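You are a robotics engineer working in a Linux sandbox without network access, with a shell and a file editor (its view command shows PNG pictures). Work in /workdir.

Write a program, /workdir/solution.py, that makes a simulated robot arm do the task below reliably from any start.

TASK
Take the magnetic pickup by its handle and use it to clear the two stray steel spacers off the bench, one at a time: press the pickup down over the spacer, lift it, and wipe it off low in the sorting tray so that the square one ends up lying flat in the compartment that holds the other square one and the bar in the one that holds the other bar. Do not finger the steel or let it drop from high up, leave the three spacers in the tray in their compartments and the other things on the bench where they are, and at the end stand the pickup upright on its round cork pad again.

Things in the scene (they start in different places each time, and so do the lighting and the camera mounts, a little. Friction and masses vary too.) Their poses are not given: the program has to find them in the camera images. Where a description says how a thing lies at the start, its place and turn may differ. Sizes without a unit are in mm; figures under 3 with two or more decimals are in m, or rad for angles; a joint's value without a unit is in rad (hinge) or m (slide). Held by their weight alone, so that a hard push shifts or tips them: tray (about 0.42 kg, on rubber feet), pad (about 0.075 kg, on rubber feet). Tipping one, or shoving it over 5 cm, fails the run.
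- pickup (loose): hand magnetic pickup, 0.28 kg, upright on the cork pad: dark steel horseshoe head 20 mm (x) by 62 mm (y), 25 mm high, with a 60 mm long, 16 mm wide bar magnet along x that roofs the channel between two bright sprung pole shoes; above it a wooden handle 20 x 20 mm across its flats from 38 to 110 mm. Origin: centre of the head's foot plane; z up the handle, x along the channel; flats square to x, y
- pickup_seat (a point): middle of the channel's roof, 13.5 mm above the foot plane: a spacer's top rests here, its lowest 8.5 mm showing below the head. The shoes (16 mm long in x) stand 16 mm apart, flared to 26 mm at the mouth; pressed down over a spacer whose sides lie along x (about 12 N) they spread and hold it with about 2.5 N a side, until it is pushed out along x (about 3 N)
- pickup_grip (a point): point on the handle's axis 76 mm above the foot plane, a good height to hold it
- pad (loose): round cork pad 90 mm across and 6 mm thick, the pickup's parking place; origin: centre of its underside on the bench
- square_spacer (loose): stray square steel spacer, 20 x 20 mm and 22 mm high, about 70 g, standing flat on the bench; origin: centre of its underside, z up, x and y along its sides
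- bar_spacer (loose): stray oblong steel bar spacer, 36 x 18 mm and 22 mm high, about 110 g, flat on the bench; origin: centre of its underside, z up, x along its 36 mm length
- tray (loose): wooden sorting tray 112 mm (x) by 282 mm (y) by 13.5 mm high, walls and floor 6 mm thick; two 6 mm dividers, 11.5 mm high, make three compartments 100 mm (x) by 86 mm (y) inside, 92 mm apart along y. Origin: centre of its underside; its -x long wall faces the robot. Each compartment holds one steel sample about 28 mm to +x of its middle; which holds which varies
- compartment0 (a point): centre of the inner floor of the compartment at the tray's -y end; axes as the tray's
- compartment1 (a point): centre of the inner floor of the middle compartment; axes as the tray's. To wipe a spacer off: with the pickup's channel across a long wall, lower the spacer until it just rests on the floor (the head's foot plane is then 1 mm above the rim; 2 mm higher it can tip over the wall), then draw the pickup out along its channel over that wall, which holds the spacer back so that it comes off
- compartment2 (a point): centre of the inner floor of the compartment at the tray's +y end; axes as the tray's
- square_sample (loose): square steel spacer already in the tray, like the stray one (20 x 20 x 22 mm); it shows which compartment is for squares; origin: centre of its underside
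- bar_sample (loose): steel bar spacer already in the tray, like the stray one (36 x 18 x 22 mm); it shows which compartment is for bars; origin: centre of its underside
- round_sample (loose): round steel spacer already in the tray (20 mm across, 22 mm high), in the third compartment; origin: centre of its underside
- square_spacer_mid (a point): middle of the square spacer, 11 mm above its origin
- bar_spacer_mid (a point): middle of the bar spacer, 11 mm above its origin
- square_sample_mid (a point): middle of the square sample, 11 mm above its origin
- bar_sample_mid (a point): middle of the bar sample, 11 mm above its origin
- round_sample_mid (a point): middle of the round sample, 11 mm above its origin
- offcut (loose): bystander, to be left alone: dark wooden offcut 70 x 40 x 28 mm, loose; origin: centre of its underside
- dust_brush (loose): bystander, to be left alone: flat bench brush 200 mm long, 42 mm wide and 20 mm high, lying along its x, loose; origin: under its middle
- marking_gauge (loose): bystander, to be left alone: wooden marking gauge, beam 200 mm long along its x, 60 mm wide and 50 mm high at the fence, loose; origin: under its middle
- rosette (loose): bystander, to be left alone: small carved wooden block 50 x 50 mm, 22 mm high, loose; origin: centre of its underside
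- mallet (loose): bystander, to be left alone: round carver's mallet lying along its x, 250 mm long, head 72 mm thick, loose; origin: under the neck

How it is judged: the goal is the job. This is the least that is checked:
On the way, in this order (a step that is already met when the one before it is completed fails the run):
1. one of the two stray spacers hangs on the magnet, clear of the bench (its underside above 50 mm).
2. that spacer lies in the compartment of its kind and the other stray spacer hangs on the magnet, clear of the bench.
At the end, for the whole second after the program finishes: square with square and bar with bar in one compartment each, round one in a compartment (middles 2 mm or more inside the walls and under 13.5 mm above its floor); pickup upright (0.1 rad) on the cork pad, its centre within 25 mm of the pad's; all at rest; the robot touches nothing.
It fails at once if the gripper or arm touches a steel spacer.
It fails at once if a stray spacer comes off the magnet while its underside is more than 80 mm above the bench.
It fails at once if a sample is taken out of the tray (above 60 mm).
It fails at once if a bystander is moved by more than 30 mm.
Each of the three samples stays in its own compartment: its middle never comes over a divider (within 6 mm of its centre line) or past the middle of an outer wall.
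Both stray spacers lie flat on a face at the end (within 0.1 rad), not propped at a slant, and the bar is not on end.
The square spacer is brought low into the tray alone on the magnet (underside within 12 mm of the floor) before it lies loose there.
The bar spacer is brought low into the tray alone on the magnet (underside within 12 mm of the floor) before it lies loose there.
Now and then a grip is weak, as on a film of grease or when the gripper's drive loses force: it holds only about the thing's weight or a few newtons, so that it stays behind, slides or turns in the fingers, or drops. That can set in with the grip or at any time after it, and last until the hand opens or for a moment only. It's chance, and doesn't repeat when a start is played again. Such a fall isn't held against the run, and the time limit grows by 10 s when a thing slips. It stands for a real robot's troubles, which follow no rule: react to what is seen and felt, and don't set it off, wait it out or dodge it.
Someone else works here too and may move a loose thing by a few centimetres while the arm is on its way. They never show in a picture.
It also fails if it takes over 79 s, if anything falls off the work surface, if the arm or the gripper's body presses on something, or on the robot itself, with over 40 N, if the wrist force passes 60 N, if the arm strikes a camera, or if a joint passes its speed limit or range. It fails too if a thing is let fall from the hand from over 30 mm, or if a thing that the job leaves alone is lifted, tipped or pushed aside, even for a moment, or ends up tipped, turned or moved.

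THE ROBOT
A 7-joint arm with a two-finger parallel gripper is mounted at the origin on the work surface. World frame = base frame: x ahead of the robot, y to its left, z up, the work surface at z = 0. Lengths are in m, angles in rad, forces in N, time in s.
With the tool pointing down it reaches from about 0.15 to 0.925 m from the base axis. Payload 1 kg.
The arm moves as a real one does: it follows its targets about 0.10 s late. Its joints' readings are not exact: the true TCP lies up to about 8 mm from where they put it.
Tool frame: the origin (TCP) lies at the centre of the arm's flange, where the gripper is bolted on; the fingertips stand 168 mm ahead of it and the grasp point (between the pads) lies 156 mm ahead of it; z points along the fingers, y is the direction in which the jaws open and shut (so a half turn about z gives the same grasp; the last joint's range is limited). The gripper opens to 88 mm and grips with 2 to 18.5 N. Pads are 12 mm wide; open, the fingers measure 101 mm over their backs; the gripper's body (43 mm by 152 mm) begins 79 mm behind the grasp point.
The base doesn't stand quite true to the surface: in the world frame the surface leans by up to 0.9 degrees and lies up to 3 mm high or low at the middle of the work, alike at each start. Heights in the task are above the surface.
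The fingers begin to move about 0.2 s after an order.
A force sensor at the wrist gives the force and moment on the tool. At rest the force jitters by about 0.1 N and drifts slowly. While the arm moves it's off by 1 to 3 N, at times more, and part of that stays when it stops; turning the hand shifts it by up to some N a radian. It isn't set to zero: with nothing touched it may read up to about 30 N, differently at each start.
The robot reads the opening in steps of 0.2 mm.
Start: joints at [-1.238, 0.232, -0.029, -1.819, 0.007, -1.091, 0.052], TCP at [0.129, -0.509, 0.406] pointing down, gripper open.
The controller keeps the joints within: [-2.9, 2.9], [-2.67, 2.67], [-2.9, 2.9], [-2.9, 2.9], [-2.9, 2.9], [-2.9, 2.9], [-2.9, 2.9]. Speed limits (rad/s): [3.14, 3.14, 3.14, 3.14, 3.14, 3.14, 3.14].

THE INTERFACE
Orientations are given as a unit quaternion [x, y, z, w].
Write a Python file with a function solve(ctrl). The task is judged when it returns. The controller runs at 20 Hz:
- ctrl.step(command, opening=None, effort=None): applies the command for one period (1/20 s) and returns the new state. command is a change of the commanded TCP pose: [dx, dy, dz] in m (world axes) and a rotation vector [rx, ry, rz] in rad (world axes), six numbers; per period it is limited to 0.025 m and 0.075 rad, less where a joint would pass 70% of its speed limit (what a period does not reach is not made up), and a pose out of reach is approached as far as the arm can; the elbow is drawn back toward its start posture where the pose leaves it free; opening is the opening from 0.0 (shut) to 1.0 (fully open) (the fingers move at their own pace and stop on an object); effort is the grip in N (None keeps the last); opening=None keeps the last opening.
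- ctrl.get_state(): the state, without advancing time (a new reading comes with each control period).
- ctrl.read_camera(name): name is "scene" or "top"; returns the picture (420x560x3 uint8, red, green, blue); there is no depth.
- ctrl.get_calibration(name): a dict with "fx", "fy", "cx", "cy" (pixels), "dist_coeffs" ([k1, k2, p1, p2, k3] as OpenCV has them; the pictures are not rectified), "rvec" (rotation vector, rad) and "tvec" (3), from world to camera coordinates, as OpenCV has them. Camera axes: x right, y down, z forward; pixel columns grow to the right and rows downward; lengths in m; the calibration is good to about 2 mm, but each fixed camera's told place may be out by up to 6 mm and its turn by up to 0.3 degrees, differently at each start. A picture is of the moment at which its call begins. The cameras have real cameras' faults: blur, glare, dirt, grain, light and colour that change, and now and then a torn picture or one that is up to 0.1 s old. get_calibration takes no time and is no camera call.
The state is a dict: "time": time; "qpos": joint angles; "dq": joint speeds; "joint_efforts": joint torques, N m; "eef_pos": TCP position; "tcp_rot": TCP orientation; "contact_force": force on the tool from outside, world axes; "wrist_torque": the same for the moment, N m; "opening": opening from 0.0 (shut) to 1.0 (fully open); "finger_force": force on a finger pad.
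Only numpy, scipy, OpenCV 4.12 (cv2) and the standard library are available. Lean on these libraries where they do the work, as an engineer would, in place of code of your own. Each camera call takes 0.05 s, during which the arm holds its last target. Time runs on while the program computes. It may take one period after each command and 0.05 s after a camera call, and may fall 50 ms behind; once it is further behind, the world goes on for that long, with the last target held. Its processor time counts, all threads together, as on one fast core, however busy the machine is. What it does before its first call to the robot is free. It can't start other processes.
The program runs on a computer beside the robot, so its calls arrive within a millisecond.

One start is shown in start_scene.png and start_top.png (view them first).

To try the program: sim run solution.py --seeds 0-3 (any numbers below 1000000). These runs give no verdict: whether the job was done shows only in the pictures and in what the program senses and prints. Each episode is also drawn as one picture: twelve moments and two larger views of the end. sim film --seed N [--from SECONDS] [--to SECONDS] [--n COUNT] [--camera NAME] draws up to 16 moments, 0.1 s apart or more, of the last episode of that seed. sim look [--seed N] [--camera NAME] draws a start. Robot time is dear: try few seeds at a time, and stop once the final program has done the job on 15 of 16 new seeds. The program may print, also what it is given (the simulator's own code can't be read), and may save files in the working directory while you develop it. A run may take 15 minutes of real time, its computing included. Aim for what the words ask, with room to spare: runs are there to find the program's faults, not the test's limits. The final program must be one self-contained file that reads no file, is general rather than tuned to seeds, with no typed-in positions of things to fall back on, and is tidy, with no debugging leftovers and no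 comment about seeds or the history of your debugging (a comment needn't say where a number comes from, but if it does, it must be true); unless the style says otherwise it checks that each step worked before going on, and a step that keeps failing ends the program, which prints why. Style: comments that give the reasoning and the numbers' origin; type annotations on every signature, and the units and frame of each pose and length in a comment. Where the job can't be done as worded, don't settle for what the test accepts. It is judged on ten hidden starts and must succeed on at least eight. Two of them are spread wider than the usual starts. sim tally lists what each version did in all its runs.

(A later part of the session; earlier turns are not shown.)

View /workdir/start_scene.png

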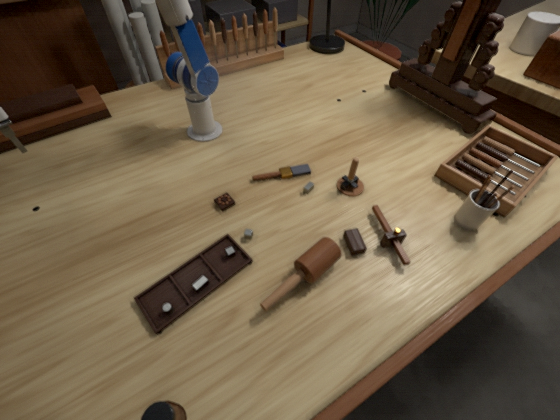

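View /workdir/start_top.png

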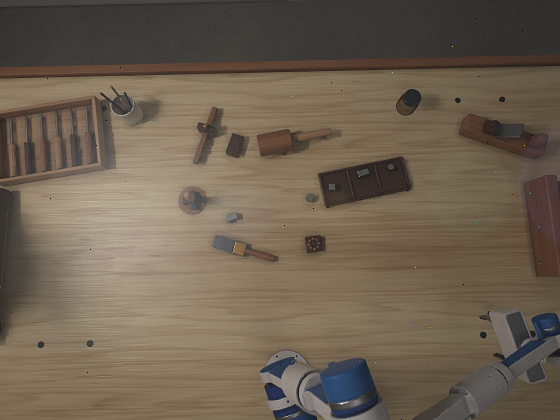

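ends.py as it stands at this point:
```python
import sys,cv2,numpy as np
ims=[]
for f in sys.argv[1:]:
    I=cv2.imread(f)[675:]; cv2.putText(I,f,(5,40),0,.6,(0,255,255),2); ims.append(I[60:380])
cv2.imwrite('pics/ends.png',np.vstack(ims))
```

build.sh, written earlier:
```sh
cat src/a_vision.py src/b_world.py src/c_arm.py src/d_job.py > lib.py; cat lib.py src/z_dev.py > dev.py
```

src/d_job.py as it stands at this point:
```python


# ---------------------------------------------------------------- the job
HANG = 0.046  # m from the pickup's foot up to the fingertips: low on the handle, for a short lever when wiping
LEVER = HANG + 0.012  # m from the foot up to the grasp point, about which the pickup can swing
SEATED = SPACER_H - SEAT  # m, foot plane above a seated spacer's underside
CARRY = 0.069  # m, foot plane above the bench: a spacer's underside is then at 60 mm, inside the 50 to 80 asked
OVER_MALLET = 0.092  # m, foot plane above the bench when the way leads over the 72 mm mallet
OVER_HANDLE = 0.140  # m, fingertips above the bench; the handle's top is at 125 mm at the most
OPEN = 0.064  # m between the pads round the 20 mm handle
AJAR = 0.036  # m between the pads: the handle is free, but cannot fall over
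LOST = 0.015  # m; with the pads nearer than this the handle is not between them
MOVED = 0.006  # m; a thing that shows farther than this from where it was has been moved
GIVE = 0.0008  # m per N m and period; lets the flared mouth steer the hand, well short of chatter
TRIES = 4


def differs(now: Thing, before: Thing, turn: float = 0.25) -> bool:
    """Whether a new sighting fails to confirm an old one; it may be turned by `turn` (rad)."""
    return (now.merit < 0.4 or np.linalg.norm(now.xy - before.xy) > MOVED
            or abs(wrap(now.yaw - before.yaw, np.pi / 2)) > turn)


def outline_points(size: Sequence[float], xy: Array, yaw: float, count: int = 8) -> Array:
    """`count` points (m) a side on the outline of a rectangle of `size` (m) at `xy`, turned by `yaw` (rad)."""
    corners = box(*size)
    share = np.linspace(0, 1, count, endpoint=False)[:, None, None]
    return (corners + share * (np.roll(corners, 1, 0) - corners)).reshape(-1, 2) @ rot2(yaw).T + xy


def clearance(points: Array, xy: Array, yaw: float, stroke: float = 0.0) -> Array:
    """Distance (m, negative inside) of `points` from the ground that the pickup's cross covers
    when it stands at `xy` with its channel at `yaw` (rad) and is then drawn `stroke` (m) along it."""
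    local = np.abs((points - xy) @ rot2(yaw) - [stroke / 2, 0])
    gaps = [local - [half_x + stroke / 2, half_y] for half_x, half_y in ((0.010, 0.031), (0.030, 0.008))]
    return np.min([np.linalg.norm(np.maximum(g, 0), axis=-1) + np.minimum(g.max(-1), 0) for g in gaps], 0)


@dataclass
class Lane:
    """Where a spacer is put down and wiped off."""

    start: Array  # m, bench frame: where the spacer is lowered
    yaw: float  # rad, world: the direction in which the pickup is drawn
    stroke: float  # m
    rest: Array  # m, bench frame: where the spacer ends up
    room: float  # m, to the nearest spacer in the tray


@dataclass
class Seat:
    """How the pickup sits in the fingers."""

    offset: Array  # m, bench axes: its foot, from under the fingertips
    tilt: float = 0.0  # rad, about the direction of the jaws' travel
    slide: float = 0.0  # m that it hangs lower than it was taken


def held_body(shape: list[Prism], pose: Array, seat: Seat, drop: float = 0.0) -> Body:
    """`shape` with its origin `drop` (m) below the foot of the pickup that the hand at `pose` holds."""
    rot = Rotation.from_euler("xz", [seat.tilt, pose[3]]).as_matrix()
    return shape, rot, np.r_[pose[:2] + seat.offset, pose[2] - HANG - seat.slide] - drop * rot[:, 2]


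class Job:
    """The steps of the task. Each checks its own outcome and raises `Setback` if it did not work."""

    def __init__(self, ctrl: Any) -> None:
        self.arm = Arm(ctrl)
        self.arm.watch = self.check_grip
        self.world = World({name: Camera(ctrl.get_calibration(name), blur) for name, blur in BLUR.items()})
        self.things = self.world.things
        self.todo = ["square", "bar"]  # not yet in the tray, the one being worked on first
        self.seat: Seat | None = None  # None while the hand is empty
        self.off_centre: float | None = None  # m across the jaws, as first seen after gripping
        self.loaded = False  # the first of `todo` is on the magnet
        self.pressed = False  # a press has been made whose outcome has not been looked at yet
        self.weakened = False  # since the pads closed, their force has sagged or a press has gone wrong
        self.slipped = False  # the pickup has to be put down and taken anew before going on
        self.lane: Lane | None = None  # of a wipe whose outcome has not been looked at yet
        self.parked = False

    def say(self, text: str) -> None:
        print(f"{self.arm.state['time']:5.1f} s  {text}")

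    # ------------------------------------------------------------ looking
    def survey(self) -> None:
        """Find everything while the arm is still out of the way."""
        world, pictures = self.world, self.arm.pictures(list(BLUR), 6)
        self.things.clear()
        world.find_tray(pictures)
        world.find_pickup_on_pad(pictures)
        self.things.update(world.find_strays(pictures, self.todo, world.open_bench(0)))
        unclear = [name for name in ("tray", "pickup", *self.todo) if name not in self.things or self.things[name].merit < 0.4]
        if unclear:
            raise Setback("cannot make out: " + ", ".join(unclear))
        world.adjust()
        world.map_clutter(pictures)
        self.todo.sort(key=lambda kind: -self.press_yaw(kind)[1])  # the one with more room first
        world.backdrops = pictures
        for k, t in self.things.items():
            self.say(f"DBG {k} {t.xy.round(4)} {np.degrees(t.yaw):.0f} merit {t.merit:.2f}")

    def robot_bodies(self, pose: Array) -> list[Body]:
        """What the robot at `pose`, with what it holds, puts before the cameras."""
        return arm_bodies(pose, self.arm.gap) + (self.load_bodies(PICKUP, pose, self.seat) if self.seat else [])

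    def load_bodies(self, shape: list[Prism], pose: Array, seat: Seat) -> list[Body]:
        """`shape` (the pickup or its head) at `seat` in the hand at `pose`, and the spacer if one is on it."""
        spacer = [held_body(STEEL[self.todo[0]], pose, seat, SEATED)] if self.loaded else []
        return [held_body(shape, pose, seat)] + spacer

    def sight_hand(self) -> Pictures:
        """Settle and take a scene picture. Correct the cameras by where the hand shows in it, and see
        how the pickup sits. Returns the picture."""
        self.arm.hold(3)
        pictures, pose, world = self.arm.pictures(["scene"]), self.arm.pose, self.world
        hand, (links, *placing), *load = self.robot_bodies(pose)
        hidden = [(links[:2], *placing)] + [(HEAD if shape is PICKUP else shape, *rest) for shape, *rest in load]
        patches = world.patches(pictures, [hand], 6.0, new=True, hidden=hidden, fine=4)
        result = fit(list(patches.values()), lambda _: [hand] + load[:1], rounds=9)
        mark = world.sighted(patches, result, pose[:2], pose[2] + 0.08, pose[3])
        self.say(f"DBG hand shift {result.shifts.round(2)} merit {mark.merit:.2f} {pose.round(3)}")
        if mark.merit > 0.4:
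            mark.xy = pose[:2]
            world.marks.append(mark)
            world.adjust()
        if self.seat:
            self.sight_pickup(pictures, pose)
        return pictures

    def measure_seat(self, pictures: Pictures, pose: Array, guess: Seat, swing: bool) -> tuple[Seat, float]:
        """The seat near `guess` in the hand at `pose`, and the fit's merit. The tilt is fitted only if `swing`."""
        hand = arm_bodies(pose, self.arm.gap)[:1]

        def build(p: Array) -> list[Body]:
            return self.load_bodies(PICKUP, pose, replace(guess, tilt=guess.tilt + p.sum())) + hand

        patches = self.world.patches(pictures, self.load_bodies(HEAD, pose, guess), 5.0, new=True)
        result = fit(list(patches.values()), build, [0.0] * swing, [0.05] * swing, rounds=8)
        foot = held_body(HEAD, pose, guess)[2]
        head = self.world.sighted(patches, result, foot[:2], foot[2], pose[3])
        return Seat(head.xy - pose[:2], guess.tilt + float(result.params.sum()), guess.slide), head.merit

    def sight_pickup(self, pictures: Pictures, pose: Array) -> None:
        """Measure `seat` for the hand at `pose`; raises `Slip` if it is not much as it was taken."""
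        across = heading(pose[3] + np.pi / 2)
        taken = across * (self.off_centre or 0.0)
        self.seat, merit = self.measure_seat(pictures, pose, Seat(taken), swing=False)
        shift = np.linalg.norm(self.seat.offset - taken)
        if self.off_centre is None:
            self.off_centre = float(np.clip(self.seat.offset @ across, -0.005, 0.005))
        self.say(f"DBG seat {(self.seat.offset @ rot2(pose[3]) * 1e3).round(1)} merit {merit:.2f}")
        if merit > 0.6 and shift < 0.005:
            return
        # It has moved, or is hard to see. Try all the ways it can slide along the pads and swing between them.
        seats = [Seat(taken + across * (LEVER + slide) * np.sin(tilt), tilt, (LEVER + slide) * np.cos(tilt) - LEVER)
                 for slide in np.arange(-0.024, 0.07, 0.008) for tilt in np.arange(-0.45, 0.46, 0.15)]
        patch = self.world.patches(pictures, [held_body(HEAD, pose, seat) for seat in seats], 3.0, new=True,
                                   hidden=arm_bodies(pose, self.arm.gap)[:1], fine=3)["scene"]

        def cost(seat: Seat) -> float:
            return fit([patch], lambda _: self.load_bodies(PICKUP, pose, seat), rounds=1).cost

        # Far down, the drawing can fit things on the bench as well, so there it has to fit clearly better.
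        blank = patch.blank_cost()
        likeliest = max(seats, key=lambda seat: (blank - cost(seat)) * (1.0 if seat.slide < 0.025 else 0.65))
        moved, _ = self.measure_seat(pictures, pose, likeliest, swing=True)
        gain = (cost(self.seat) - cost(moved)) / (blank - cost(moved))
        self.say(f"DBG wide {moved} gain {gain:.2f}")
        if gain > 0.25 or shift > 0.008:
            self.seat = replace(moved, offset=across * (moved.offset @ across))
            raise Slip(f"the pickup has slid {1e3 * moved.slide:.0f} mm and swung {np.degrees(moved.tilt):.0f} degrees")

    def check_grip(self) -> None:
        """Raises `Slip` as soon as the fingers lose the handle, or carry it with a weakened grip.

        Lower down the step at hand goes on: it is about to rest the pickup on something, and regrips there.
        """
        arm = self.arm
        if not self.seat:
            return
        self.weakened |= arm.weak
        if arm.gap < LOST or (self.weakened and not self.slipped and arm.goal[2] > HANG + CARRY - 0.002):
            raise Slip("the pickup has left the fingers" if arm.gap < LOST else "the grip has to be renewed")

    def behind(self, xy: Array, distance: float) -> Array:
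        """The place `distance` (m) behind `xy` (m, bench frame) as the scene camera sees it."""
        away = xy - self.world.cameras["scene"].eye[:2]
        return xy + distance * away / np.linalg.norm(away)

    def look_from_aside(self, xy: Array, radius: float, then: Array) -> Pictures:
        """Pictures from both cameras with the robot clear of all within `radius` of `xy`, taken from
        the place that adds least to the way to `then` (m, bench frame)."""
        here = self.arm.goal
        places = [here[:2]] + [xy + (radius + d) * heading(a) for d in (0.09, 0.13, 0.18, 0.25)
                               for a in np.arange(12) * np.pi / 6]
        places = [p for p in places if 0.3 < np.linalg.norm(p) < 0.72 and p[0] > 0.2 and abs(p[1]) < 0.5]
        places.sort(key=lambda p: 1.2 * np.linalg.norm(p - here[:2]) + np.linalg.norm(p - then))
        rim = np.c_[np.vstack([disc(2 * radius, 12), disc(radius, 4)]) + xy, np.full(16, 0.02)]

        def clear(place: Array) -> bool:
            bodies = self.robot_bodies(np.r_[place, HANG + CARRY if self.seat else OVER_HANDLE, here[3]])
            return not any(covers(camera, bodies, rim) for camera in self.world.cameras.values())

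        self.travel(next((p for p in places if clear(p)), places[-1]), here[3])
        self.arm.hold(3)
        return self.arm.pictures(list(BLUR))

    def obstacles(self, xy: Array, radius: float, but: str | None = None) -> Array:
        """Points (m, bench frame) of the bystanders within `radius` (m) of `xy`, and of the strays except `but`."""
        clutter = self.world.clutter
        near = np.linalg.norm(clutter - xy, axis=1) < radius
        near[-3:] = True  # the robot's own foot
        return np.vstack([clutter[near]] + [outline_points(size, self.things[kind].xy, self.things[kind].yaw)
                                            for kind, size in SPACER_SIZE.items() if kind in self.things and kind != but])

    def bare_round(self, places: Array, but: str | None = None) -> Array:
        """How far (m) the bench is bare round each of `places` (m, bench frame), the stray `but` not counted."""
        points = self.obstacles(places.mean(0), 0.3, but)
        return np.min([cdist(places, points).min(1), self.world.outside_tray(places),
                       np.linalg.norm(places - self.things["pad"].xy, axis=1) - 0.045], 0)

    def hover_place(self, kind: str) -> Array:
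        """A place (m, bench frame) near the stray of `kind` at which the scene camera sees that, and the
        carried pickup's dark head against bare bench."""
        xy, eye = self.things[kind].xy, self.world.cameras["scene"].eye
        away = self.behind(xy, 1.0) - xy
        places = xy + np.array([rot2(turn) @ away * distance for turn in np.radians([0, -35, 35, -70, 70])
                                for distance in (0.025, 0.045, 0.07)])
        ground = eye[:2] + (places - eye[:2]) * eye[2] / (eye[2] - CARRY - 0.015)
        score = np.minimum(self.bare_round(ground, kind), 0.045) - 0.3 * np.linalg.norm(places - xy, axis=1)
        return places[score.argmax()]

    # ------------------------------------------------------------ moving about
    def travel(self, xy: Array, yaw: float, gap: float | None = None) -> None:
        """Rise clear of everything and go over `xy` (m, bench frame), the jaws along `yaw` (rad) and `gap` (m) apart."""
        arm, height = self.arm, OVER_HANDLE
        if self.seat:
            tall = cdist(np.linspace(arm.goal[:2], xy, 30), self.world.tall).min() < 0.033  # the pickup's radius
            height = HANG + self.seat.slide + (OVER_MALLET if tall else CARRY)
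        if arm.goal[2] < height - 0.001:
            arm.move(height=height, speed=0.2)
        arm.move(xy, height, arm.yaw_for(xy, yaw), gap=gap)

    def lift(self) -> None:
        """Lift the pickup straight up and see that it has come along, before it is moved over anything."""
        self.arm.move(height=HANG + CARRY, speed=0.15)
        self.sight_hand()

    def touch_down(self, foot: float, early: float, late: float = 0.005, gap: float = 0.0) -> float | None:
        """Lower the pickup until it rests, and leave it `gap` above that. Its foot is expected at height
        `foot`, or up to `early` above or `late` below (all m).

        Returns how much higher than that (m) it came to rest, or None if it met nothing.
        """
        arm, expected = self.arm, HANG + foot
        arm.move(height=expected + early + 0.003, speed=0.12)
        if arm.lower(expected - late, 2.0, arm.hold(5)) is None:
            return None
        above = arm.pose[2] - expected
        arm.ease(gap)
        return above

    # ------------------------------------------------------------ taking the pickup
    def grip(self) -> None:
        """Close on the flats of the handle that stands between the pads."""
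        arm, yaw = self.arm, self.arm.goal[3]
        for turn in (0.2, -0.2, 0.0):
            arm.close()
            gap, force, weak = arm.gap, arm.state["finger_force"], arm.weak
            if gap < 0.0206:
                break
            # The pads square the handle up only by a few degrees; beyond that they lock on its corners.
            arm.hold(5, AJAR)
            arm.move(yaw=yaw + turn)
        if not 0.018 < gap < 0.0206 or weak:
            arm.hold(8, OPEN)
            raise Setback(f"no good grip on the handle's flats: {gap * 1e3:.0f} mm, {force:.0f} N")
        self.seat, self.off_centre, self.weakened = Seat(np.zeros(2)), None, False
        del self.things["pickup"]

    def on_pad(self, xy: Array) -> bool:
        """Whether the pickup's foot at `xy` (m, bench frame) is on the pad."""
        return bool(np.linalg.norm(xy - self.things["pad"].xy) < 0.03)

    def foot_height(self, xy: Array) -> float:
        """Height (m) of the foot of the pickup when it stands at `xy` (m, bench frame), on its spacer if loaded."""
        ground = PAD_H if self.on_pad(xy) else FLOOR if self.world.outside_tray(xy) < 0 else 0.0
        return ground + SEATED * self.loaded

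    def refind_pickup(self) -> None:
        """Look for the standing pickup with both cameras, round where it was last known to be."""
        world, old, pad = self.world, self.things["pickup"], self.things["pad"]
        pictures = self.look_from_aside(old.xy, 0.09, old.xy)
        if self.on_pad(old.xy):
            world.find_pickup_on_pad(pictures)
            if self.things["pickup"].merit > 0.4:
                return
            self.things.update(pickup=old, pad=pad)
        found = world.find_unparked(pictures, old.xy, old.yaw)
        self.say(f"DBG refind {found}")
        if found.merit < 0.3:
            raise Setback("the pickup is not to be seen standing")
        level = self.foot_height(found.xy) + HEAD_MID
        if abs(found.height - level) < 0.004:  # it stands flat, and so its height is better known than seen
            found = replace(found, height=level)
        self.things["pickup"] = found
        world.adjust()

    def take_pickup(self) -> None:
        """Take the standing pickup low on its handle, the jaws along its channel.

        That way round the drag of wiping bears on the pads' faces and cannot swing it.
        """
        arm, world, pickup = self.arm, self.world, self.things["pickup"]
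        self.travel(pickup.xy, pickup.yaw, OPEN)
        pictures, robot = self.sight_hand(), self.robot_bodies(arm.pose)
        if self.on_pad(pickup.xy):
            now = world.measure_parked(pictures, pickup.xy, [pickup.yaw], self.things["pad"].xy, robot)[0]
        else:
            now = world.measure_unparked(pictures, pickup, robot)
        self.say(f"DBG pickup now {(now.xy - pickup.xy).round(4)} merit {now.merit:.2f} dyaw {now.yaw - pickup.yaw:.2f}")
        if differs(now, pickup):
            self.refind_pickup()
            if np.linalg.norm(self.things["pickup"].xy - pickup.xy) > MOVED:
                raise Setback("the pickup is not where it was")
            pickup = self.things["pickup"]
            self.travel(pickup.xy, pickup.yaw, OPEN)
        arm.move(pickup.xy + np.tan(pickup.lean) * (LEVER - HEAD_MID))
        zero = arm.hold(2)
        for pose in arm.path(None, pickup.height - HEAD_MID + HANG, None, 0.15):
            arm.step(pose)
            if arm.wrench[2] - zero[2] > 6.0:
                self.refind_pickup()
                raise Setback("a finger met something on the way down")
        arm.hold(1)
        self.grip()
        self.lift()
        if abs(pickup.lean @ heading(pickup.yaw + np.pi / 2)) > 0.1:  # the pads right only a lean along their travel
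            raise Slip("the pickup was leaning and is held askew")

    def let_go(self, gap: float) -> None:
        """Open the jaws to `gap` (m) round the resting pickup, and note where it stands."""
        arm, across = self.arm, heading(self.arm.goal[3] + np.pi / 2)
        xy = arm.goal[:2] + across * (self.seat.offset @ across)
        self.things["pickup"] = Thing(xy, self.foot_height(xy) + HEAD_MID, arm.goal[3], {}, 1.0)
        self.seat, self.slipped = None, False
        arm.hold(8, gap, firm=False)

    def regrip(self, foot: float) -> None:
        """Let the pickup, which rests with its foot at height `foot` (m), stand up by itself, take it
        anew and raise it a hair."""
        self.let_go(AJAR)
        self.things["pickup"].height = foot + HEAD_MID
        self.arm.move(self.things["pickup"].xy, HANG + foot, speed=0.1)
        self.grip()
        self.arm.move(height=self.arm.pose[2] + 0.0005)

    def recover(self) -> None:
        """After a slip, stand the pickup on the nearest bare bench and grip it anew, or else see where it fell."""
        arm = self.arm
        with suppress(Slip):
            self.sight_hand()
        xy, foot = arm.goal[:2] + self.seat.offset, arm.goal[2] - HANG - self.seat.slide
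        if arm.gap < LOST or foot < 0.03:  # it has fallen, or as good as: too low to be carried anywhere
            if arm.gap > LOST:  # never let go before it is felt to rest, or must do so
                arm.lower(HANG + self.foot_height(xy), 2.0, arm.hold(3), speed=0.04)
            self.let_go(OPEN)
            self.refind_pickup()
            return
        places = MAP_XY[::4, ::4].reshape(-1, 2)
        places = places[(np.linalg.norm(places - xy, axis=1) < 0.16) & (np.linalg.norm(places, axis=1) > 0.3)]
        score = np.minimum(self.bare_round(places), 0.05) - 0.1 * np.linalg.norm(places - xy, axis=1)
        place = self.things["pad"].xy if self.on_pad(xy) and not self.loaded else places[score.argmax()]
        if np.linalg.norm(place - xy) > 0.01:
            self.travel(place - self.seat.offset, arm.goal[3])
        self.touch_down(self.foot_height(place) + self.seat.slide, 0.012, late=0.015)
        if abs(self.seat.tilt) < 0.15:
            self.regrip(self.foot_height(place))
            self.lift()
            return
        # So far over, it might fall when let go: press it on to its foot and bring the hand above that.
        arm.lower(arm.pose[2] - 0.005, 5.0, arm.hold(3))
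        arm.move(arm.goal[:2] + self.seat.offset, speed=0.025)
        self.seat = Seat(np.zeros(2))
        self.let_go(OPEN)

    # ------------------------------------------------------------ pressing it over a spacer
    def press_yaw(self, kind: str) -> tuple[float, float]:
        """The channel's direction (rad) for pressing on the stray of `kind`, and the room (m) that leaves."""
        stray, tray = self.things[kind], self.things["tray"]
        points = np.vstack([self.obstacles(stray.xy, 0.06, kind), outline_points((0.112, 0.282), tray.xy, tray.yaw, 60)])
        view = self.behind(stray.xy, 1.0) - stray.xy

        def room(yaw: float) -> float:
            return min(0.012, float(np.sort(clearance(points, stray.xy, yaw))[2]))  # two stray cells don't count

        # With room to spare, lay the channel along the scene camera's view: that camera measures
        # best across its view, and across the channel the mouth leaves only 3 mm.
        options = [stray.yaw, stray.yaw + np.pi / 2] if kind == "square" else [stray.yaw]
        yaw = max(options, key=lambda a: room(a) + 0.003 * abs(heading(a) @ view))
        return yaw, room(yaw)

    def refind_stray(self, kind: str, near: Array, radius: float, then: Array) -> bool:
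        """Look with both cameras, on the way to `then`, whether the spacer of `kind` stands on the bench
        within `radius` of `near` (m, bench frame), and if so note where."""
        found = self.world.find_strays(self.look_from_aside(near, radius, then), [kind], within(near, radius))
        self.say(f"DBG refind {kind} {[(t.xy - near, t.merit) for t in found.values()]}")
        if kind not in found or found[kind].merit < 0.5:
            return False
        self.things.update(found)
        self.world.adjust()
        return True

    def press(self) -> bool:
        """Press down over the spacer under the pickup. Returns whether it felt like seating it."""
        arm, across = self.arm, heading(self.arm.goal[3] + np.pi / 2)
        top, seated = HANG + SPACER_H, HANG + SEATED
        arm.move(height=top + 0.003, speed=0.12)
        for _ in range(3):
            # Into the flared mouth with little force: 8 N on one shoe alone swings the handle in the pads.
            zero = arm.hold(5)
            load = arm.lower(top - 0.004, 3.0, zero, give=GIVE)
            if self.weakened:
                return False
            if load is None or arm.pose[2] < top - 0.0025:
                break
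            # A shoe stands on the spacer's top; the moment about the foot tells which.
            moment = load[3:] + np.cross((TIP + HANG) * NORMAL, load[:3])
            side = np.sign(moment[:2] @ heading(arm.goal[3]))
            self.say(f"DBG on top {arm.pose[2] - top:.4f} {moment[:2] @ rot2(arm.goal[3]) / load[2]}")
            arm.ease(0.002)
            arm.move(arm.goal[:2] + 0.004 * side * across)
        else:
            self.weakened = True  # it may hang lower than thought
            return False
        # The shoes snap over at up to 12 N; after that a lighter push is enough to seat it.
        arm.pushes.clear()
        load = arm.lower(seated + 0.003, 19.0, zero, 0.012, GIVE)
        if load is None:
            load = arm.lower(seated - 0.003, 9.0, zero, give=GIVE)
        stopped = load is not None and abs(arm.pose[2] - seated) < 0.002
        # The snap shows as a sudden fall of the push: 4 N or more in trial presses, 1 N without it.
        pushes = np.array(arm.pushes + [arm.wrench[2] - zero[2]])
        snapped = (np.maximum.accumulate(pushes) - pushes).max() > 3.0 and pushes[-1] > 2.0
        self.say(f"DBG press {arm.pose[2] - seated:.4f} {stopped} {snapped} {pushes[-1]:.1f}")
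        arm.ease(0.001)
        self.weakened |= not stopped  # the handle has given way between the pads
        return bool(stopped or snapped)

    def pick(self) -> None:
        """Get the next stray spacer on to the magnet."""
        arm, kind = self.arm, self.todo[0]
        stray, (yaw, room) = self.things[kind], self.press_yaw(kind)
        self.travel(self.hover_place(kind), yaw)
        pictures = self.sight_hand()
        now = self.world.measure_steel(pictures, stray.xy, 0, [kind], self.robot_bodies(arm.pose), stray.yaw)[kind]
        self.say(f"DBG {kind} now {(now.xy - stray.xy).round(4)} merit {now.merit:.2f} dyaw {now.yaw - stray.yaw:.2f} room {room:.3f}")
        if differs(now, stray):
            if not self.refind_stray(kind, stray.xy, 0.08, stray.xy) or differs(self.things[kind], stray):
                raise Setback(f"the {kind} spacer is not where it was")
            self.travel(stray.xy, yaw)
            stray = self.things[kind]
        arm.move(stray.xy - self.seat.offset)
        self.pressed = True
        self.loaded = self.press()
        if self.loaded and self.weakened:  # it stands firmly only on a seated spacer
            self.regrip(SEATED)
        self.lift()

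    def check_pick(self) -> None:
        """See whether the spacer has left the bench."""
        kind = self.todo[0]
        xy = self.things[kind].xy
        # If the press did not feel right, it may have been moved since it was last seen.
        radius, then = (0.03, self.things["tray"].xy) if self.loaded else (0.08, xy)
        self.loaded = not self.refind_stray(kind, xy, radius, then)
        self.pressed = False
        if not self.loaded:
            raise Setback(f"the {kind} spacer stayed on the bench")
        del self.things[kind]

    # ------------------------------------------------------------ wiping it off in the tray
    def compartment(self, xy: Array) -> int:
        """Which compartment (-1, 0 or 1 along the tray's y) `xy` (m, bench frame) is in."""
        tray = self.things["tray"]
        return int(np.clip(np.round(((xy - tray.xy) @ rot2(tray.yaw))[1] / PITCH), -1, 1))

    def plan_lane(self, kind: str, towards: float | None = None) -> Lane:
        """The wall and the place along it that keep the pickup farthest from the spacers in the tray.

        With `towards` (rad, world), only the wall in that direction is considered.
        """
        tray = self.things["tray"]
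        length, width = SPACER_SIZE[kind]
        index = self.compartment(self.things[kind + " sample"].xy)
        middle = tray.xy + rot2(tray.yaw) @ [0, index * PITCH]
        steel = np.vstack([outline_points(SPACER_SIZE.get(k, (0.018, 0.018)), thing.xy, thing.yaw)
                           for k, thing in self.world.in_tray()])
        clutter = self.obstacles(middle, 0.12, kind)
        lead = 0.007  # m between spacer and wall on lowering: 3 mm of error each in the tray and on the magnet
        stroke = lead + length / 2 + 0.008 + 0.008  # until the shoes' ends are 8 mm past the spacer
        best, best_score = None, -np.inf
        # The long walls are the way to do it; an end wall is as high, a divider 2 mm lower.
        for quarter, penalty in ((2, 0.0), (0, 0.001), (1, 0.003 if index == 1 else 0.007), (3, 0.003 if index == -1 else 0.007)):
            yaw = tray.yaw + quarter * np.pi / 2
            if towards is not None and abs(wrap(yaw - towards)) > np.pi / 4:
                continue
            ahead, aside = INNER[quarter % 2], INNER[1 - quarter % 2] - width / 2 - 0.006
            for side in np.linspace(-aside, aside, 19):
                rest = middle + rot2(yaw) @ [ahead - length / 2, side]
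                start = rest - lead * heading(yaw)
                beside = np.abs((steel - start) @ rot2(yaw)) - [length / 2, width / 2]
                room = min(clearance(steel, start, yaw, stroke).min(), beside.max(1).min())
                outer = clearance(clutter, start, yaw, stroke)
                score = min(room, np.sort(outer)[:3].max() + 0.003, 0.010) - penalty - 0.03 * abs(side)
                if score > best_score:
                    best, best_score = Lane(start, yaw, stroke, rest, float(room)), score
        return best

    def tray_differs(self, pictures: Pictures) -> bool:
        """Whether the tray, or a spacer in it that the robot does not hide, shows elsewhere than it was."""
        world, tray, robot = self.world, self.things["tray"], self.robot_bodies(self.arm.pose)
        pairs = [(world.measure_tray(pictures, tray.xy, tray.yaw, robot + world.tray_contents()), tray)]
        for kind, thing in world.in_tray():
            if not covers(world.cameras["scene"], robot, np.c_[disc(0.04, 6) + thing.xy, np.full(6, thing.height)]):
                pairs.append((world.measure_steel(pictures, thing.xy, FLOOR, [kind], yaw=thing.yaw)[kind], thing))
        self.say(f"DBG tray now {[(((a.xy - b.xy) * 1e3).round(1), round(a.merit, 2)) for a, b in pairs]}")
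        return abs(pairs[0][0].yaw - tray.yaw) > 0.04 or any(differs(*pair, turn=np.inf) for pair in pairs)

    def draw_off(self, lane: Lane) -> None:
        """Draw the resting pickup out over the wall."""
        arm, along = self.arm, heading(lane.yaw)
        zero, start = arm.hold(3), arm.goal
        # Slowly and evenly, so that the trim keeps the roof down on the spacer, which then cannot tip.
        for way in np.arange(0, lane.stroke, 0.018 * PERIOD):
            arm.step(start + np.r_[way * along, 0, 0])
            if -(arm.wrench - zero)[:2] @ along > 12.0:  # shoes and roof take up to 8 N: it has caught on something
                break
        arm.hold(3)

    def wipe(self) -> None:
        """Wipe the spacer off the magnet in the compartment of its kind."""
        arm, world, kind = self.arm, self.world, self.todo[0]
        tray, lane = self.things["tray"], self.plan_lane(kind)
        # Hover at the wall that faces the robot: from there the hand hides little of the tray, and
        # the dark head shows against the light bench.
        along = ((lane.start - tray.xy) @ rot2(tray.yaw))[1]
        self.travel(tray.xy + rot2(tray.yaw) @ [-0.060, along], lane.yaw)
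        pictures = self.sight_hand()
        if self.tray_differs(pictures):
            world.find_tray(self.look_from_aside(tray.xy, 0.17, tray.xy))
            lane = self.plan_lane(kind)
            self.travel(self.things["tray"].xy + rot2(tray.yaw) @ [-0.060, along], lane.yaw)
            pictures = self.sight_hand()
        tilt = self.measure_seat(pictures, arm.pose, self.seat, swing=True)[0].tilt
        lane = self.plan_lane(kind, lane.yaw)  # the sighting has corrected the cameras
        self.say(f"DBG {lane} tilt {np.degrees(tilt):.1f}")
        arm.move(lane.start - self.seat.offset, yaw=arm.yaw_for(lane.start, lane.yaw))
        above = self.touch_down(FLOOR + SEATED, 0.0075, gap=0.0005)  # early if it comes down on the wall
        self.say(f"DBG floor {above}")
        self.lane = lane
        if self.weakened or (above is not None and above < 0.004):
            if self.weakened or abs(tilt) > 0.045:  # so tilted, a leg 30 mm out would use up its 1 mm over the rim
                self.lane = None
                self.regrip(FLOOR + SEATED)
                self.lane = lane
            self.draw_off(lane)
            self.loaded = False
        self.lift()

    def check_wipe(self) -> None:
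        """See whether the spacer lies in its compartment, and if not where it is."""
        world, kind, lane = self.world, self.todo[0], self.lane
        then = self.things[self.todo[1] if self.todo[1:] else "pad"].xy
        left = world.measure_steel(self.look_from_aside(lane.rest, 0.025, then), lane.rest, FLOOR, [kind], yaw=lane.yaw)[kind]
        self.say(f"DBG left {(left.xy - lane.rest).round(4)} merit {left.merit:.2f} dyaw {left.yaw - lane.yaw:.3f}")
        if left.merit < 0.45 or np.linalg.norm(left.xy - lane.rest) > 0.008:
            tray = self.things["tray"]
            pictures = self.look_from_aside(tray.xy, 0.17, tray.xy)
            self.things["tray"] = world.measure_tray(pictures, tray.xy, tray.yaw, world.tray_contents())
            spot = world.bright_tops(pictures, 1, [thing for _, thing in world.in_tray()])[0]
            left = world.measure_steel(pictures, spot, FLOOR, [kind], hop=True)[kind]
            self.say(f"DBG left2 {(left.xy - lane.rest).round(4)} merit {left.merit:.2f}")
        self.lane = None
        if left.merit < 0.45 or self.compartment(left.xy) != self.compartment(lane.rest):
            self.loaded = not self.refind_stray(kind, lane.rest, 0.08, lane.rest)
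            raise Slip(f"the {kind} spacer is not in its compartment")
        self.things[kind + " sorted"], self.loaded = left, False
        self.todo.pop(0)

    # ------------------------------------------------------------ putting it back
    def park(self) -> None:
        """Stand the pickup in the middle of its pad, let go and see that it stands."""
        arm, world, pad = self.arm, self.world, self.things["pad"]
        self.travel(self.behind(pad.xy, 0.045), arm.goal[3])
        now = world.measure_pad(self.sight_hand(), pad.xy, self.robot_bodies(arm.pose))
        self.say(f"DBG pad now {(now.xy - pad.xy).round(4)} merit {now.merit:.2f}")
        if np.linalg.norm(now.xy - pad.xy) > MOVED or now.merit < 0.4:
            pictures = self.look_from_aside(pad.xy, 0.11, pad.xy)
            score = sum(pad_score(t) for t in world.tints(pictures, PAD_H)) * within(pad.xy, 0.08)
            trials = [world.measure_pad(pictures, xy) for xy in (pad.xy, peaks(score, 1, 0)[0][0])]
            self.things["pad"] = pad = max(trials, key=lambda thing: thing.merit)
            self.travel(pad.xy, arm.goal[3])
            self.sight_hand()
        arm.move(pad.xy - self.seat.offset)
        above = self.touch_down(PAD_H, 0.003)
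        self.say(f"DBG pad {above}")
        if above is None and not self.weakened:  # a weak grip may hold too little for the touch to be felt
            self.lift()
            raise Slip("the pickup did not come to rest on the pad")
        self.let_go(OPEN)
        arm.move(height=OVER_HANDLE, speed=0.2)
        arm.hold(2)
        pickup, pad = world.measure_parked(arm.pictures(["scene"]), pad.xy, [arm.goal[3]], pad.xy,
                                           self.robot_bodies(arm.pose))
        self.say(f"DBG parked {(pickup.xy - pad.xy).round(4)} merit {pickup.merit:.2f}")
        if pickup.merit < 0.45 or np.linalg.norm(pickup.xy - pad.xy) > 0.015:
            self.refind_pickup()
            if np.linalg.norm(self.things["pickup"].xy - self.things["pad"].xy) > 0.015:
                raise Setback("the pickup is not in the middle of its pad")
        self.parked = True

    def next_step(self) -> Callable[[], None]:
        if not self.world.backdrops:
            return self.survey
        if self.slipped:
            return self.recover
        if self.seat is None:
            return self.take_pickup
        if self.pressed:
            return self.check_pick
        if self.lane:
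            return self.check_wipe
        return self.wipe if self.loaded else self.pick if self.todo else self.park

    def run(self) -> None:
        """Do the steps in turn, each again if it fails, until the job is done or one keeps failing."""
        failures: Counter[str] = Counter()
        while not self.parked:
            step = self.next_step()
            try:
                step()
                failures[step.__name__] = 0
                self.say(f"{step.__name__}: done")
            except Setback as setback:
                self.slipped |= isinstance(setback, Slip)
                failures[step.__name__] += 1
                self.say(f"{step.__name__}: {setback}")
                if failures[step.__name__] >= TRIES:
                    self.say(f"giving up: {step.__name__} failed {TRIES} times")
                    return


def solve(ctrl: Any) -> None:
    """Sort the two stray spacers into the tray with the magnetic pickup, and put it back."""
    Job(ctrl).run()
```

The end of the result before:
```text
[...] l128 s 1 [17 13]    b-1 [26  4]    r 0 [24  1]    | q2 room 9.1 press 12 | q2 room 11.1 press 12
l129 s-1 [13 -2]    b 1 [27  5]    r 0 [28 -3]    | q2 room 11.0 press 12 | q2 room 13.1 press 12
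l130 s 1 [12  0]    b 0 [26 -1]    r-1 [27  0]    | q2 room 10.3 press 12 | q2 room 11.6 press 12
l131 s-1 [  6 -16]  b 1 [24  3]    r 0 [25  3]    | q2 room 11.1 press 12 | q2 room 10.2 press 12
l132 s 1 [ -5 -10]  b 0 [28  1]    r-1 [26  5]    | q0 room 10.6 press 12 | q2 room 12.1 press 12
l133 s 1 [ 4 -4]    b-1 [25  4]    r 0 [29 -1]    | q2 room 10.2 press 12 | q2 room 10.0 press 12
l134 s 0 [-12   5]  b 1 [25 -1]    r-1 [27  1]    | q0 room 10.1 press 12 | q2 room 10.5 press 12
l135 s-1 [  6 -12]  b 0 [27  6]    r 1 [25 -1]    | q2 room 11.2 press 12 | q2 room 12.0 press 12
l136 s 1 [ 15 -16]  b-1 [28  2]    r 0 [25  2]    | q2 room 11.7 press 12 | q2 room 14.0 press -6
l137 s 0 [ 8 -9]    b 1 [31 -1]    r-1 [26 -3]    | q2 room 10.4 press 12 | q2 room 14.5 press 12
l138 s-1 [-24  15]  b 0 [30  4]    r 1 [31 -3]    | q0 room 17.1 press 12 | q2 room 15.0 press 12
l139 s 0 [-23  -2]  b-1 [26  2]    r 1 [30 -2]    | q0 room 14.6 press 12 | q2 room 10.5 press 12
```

```bash
cd /workdir; python3 - <<'E'
def rep(a,b):
    global s
    assert s.count(a)==1,a
    s=s.replace(a,b)
p='/workdir/src/d_job.py';s=open(p).read()
rep('''score
        return best
''','''score
        if best.room < 0:
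            raise Setback(f"the spacers in the tray leave no room to wipe off the {kind} one")
        return best
''')
rep('''        self.todo.sort(key''','''        for kind in self.todo:
            self.plan_lane(kind)  # nothing is touched if the job cannot be finished
        self.todo.sort(key''')
open(p,'w').write(s)
E
sh build.sh; sim run dev.py --seeds 103,117,118,136 > out.txt;  grep -v -E "hand shift|DBG seat|DBG tray now|: done" out.txt | sed 's/array//g; s/np.float64//g; s/sights=.*merit/merit/' | cut -c1-200; python3 ends.py $(grep -o 'pics/film.*png' out.txt); sim tally | tail -2
```

View /workdir/pics/ends.png

```text
seed 103: ran (55.57 s, 3.87 s of it while the program computed)
  peaks (forces smoothed over 0.04 s; joint_speed as a share of its limit): {'wrist_N': 10.44, 'joint_speed': 0.4}; upsets: ['square_spacer was moved 18 mm at 4.1 s']
  printed:
    tag 30378
      0.6 s  DBG tray [ 0.4416 -0.3482] 8 merit 0.82
      0.6 s  DBG round sample [ 0.4518 -0.2504] 27 merit 0.85
      0.6 s  DBG square sample [ 0.415  -0.3597] 4 merit 0.81
      0.6 s  DBG bar sample [ 0.4783 -0.433 ] 86 merit 0.85
      0.6 s  DBG pickup [0.3611 0.2441] 22 merit 0.74
      0.6 s  DBG pad [0.3608 0.2442] 0 merit 0.74
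      0.6 s  DBG bar [0.6097 0.0337] -21 merit 0.77
      0.6 s  DBG square [0.4155 0.1687] -4 merit 0.56
      5.5 s  DBG pickup now [0.0005 0.0006] merit 0.77 dyaw 0.01
     10.1 s  DBG bar now [ 0.0001 -0.    ] merit 0.87 dyaw -0.01 room 0.012
     13.4 s  DBG press 0.0006 True True 11.3
     14.7 s  DBG wide Seat(offset=([ 6.52722615e-04, -1.93419777e-05]), tilt=(0.05802999735481275), slide=(0.0)) gain 0.00
     16.5 s  DBG refind bar []
     18.3 s  DBG Lane(start=([ 0.42869953, -0.43422675]), yaw=(3.286754238323369), stroke=0.041, rest=([ 0.42177315, -0.43523932]), room=0.010263070149550572) tilt 2.6
     21.4 s  DBG floor 0.0008728683181313535
     28.0 s  DBG left [-0.001  -0.0004] merit 0.81 dyaw 0.019
     29.6 s  DBG square now [-0.0127 -0.0033] merit 0.52 dyaw 0.44 room -0.005
     31.0 s  DBG refind square [(([-0.00154071, -0.01681876]), 0.6769148627496253)]
     31.0 s  pick: the square spacer is not where it was
     32.4 s  DBG square now [-0.0006 -0.0003] merit 0.81 dyaw 0.03 room 0.004
     35.7 s  DBG press -0.0001 True True 11.2
     38.4 s  DBG refind square []
     40.2 s  DBG Lane(start=([ 0.47394852, -0.34696299]), yaw=(0.14516158473357615), stroke=0.033, rest=([ 0.4808749 , -0.34595042]), room=0.020440596337780184) tilt 0.6
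     43.5 s  DBG floor 0.00042716794663873875
     48.3 s  DBG left [-0.0009 -0.0021] merit 0.84 dyaw -0.005
     50.1 s  DBG pad now [ 0.0005 -0.0001] merit 0.79
     52.8 s  DBG pad 0.0003871877928107448
     54.2 s  DBG parked [-0.0011 -0.0005] merit 0.81
seed 117: ran (62.03 s, 4.38 s of it while the program computed)
  peaks (forces smoothed over 0.04 s; joint_speed as a share of its limit): {'wrist_N': 11.77, 'joint_speed': 0.51}; upsets: ['square_spacer was moved 29 mm at 4.4 s']
  printed:
    tag 29381
      0.6 s  DBG tray [ 0.5123 -0.3433] 1 merit 0.80
      0.6 s  DBG bar sample [ 0.5427 -0.4365] 79 merit 0.84
      0.6 s  DBG square sample [ 0.5365 -0.2366] 35 merit 0.86
      0.6 s  DBG round sample [ 0.5401 -0.3482] -3 merit 0.77
      0.6 s  DBG pickup [0.5256 0.2563] 15 merit 0.74
      0.6 s  DBG pad [0.5237 0.2544] 0 merit 0.74
      0.6 s  DBG bar [ 0.5399 -0.0583] 52 merit 0.81
      0.6 s  DBG square [0.573  0.1136] 10 merit 0.79
      5.9 s  DBG pickup now [-0.0004  0.0006] merit 0.78 dyaw 0.02
      8.5 s  take_pickup: the grip has to be renewed
     12.6 s  DBG pickup now [-0.0005  0.0003] merit 0.77 dyaw 0.03
     17.6 s  DBG square now [0.0045 0.024 ] merit 0.40 dyaw -0.56 room 0.012
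     19.1 s  DBG refind square [(([0.01352986, 0.02564008]), 0.7597575589653047)]
     19.1 s  pick: the square spacer is not where it was
     20.4 s  DBG square now [0. 0.] merit 0.86 dyaw 0.00 room 0.012
     23.6 s  DBG press 0.0004 True True 12.7
     26.3 s  DBG refind square []
     28.4 s  DBG Lane(start=([ 0.48106622, -0.25626012]), yaw=(3.1538004863982687), stroke=0.033, rest=([ 0.47406674, -0.25634557]), room=0.017266993042840968) tilt -1.2
     31.4 s  DBG floor 0.0006233354845379888
     36.0 s  DBG left [0.0025 0.0001] merit 0.88 dyaw 0.008
     38.8 s  DBG bar now [ 0.0007 -0.0006] merit 0.84 dyaw -0.01 room 0.012
     42.0 s  DBG press 0.0004 True True 14.7
     44.6 s  DBG refind bar []
     46.1 s  DBG Lane(start=([ 0.49170492, -0.4396674 ]), yaw=(3.1538004863982687), stroke=0.041, rest=([ 0.48470544, -0.43975286]), room=0.013722339084869879) tilt 2.1
     49.2 s  DBG floor 0.0007172389827971304
     54.5 s  DBG left [ 0.0018 -0.0008] merit 0.87 dyaw -0.027
     56.6 s  DBG pad now [-0. -0.] merit 0.85
     59.2 s  DBG pad 0.0008073458593570587
     60.6 s  DBG parked [-0.0038  0.0007] merit 0.76
seed 118: ran (60.06 s, 3.96 s of it while the program computed)
  peaks (forces smoothed over 0.04 s; joint_speed as a share of its limit): {'wrist_N': 11.3, 'joint_speed': 0.37}; upsets: ['square_spacer was moved 15 mm at 10.8 s']
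  printed:
    tag 31112
      0.6 s  DBG tray [ 0.4565 -0.3653] 1 merit 0.89
      0.6 s  DBG square sample [ 0.4422 -0.458 ] 42 merit 0.86
      0.6 s  DBG bar sample [ 0.4827 -0.3635] 82 merit 0.90
      0.6 s  DBG round sample [ 0.4844 -0.2716] 27 merit 0.81
      0.6 s  DBG pickup [0.5067 0.4209] 25 merit 0.81
      0.6 s  DBG pad [0.5078 0.4164] 0 merit 0.81
      0.6 s  DBG bar [0.4275 0.1822] 29 merit 0.66
      0.6 s  DBG square [ 0.5485 -0.0469] 47 merit 0.65
      6.7 s  DBG pickup now [-0.0007  0.0005] merit 0.83 dyaw -0.00
     11.9 s  DBG square now [ 0.001  -0.0084] merit 0.56 dyaw -0.17 room 0.012
     16.0 s  DBG refind square [(([-0.01413357,  0.00570882]), 0.6681374653062)]
     16.0 s  pick: the square spacer is not where it was
     17.3 s  DBG square now [ 0.0002 -0.    ] merit 0.73 dyaw 0.02 room 0.012
     20.5 s  DBG press 0.0005 True True 10.4
     23.1 s  DBG refind square []
     26.1 s  DBG Lane(start=([ 0.49162925, -0.44143912]), yaw=(0.014157166765665663), stroke=0.033, rest=([ 0.49862855, -0.44134002]), room=0.011270897521367434) tilt 0.0
     29.5 s  DBG floor 0.0008540841615086586
     34.3 s  DBG left [ 0.0002 -0.0013] merit 0.86 dyaw 0.013
     36.0 s  DBG bar now [-0.0008  0.0004] merit 0.75 dyaw -0.02 room -0.008
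     39.1 s  DBG press 0.0004 True True 12.9
     41.8 s  DBG refind bar []
     43.8 s  DBG Lane(start=([ 0.43384012, -0.36830898]), yaw=(3.155749820355459), stroke=0.041, rest=([ 0.42684083, -0.36840807]), room=0.010583196866169924) tilt 0.0
     46.8 s  DBG floor 0.0008543291652166607
     52.1 s  DBG left [ 0.0007 -0.0001] merit 0.89 dyaw -0.004
     54.5 s  DBG pad now [ 0.0011 -0.0013] merit 0.77
     57.2 s  DBG pad 0.0007910514705410376
     58.6 s  DBG parked [-0.0041  0.0016] merit 0.83
seed 136: ran (58.18 s, 4.33 s of it while the program computed)
  peaks (forces smoothed over 0.04 s; joint_speed as a share of its limit): {'wrist_N': 10.53, 'joint_speed': 0.49}; upsets: ['square_spacer was moved 29 mm at 10.3 s']
  printed:
    tag 30895
      0.6 s  DBG tray [ 0.4536 -0.3834] 8 merit 0.83
      0.6 s  DBG square sample [ 0.4584 -0.3059] 23 merit 0.89
      0.6 s  DBG round sample [ 0.4784 -0.3778] 18 merit 0.81
      0.6 s  DBG bar sample [ 0.4938 -0.4692] 98 merit 0.89
      0.6 s  DBG pickup [0.4348 0.2981] 153 merit 0.81
      0.6 s  DBG pad [0.4394 0.2935] 0 merit 0.81
      0.6 s  DBG bar [0.6384 0.1719] 61 merit 0.77
      0.6 s  DBG square [5.014e-01 3.000e-04] 52 merit 0.77
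      6.6 s  DBG pickup now [-0.0002 -0.001 ] merit 0.82 dyaw 0.03
     11.3 s  DBG square now [ 0.0186 -0.0084] merit 0.22 dyaw -0.49 room 0.012
     12.7 s  DBG refind square [(([ 0.00706037, -0.02819174]), 0.8374913983068019)]
     12.7 s  pick: the square spacer is not where it was
     14.0 s  DBG square now [-0.0002  0.0002] merit 0.92 dyaw 0.00 room 0.012
     17.1 s  DBG press 0.0001 True True 12.4
     19.7 s  DBG refind square []
     21.2 s  DBG Lane(start=([ 0.40231344, -0.29508318]), yaw=(3.2791960453963185), stroke=0.033, rest=([ 0.39537961, -0.29604337]), room=0.011612851631116305) tilt 1.3
     24.2 s  DBG floor 0.0005146463188965417
     29.0 s  DBG left [-0.0003  0.0004] merit 0.87 dyaw -0.018
     30.4 s  DBG bar now [0.0003 0.0002] merit 0.82 dyaw -0.02 room 0.003
     33.7 s  DBG press 0.0004 True True 9.4
     39.0 s  DBG refind bar []
     41.6 s  DBG Lane(start=([ 0.4354809, -0.4865098]), yaw=(3.2791960453963185), stroke=0.041, rest=([ 0.42854707, -0.48746999]), room=0.01345623024196943) tilt -1.0
     44.6 s  DBG floor 0.000767498358222804
     49.5 s  DBG left [0.0011 0.0003] merit 0.84 dyaw -0.033
     52.7 s  DBG pad now [0.0004 0.0024] merit 0.81
     55.4 s  DBG pad 0.0005944688442835605
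     56.8 s  DBG parked [-0.0017 -0.0006] merit 0.77
seed 103 drawn, picture: /workdir/pics/film_34_103.png
seed 117 drawn, picture: /workdir/pics/film_34_117.png
seed 118 drawn, picture: /workdir/pics/film_34_118.png
seed 136 drawn, picture: /workdir/pics/film_34_136.png
4 run
version 12, dev.py: 4 runs, on seeds 103,117-118,136; peak wrist force 12 N, highest fall 1 mm, largest shift of a thing to be left alone 0 mm
The program as it stands hasn't run.
```

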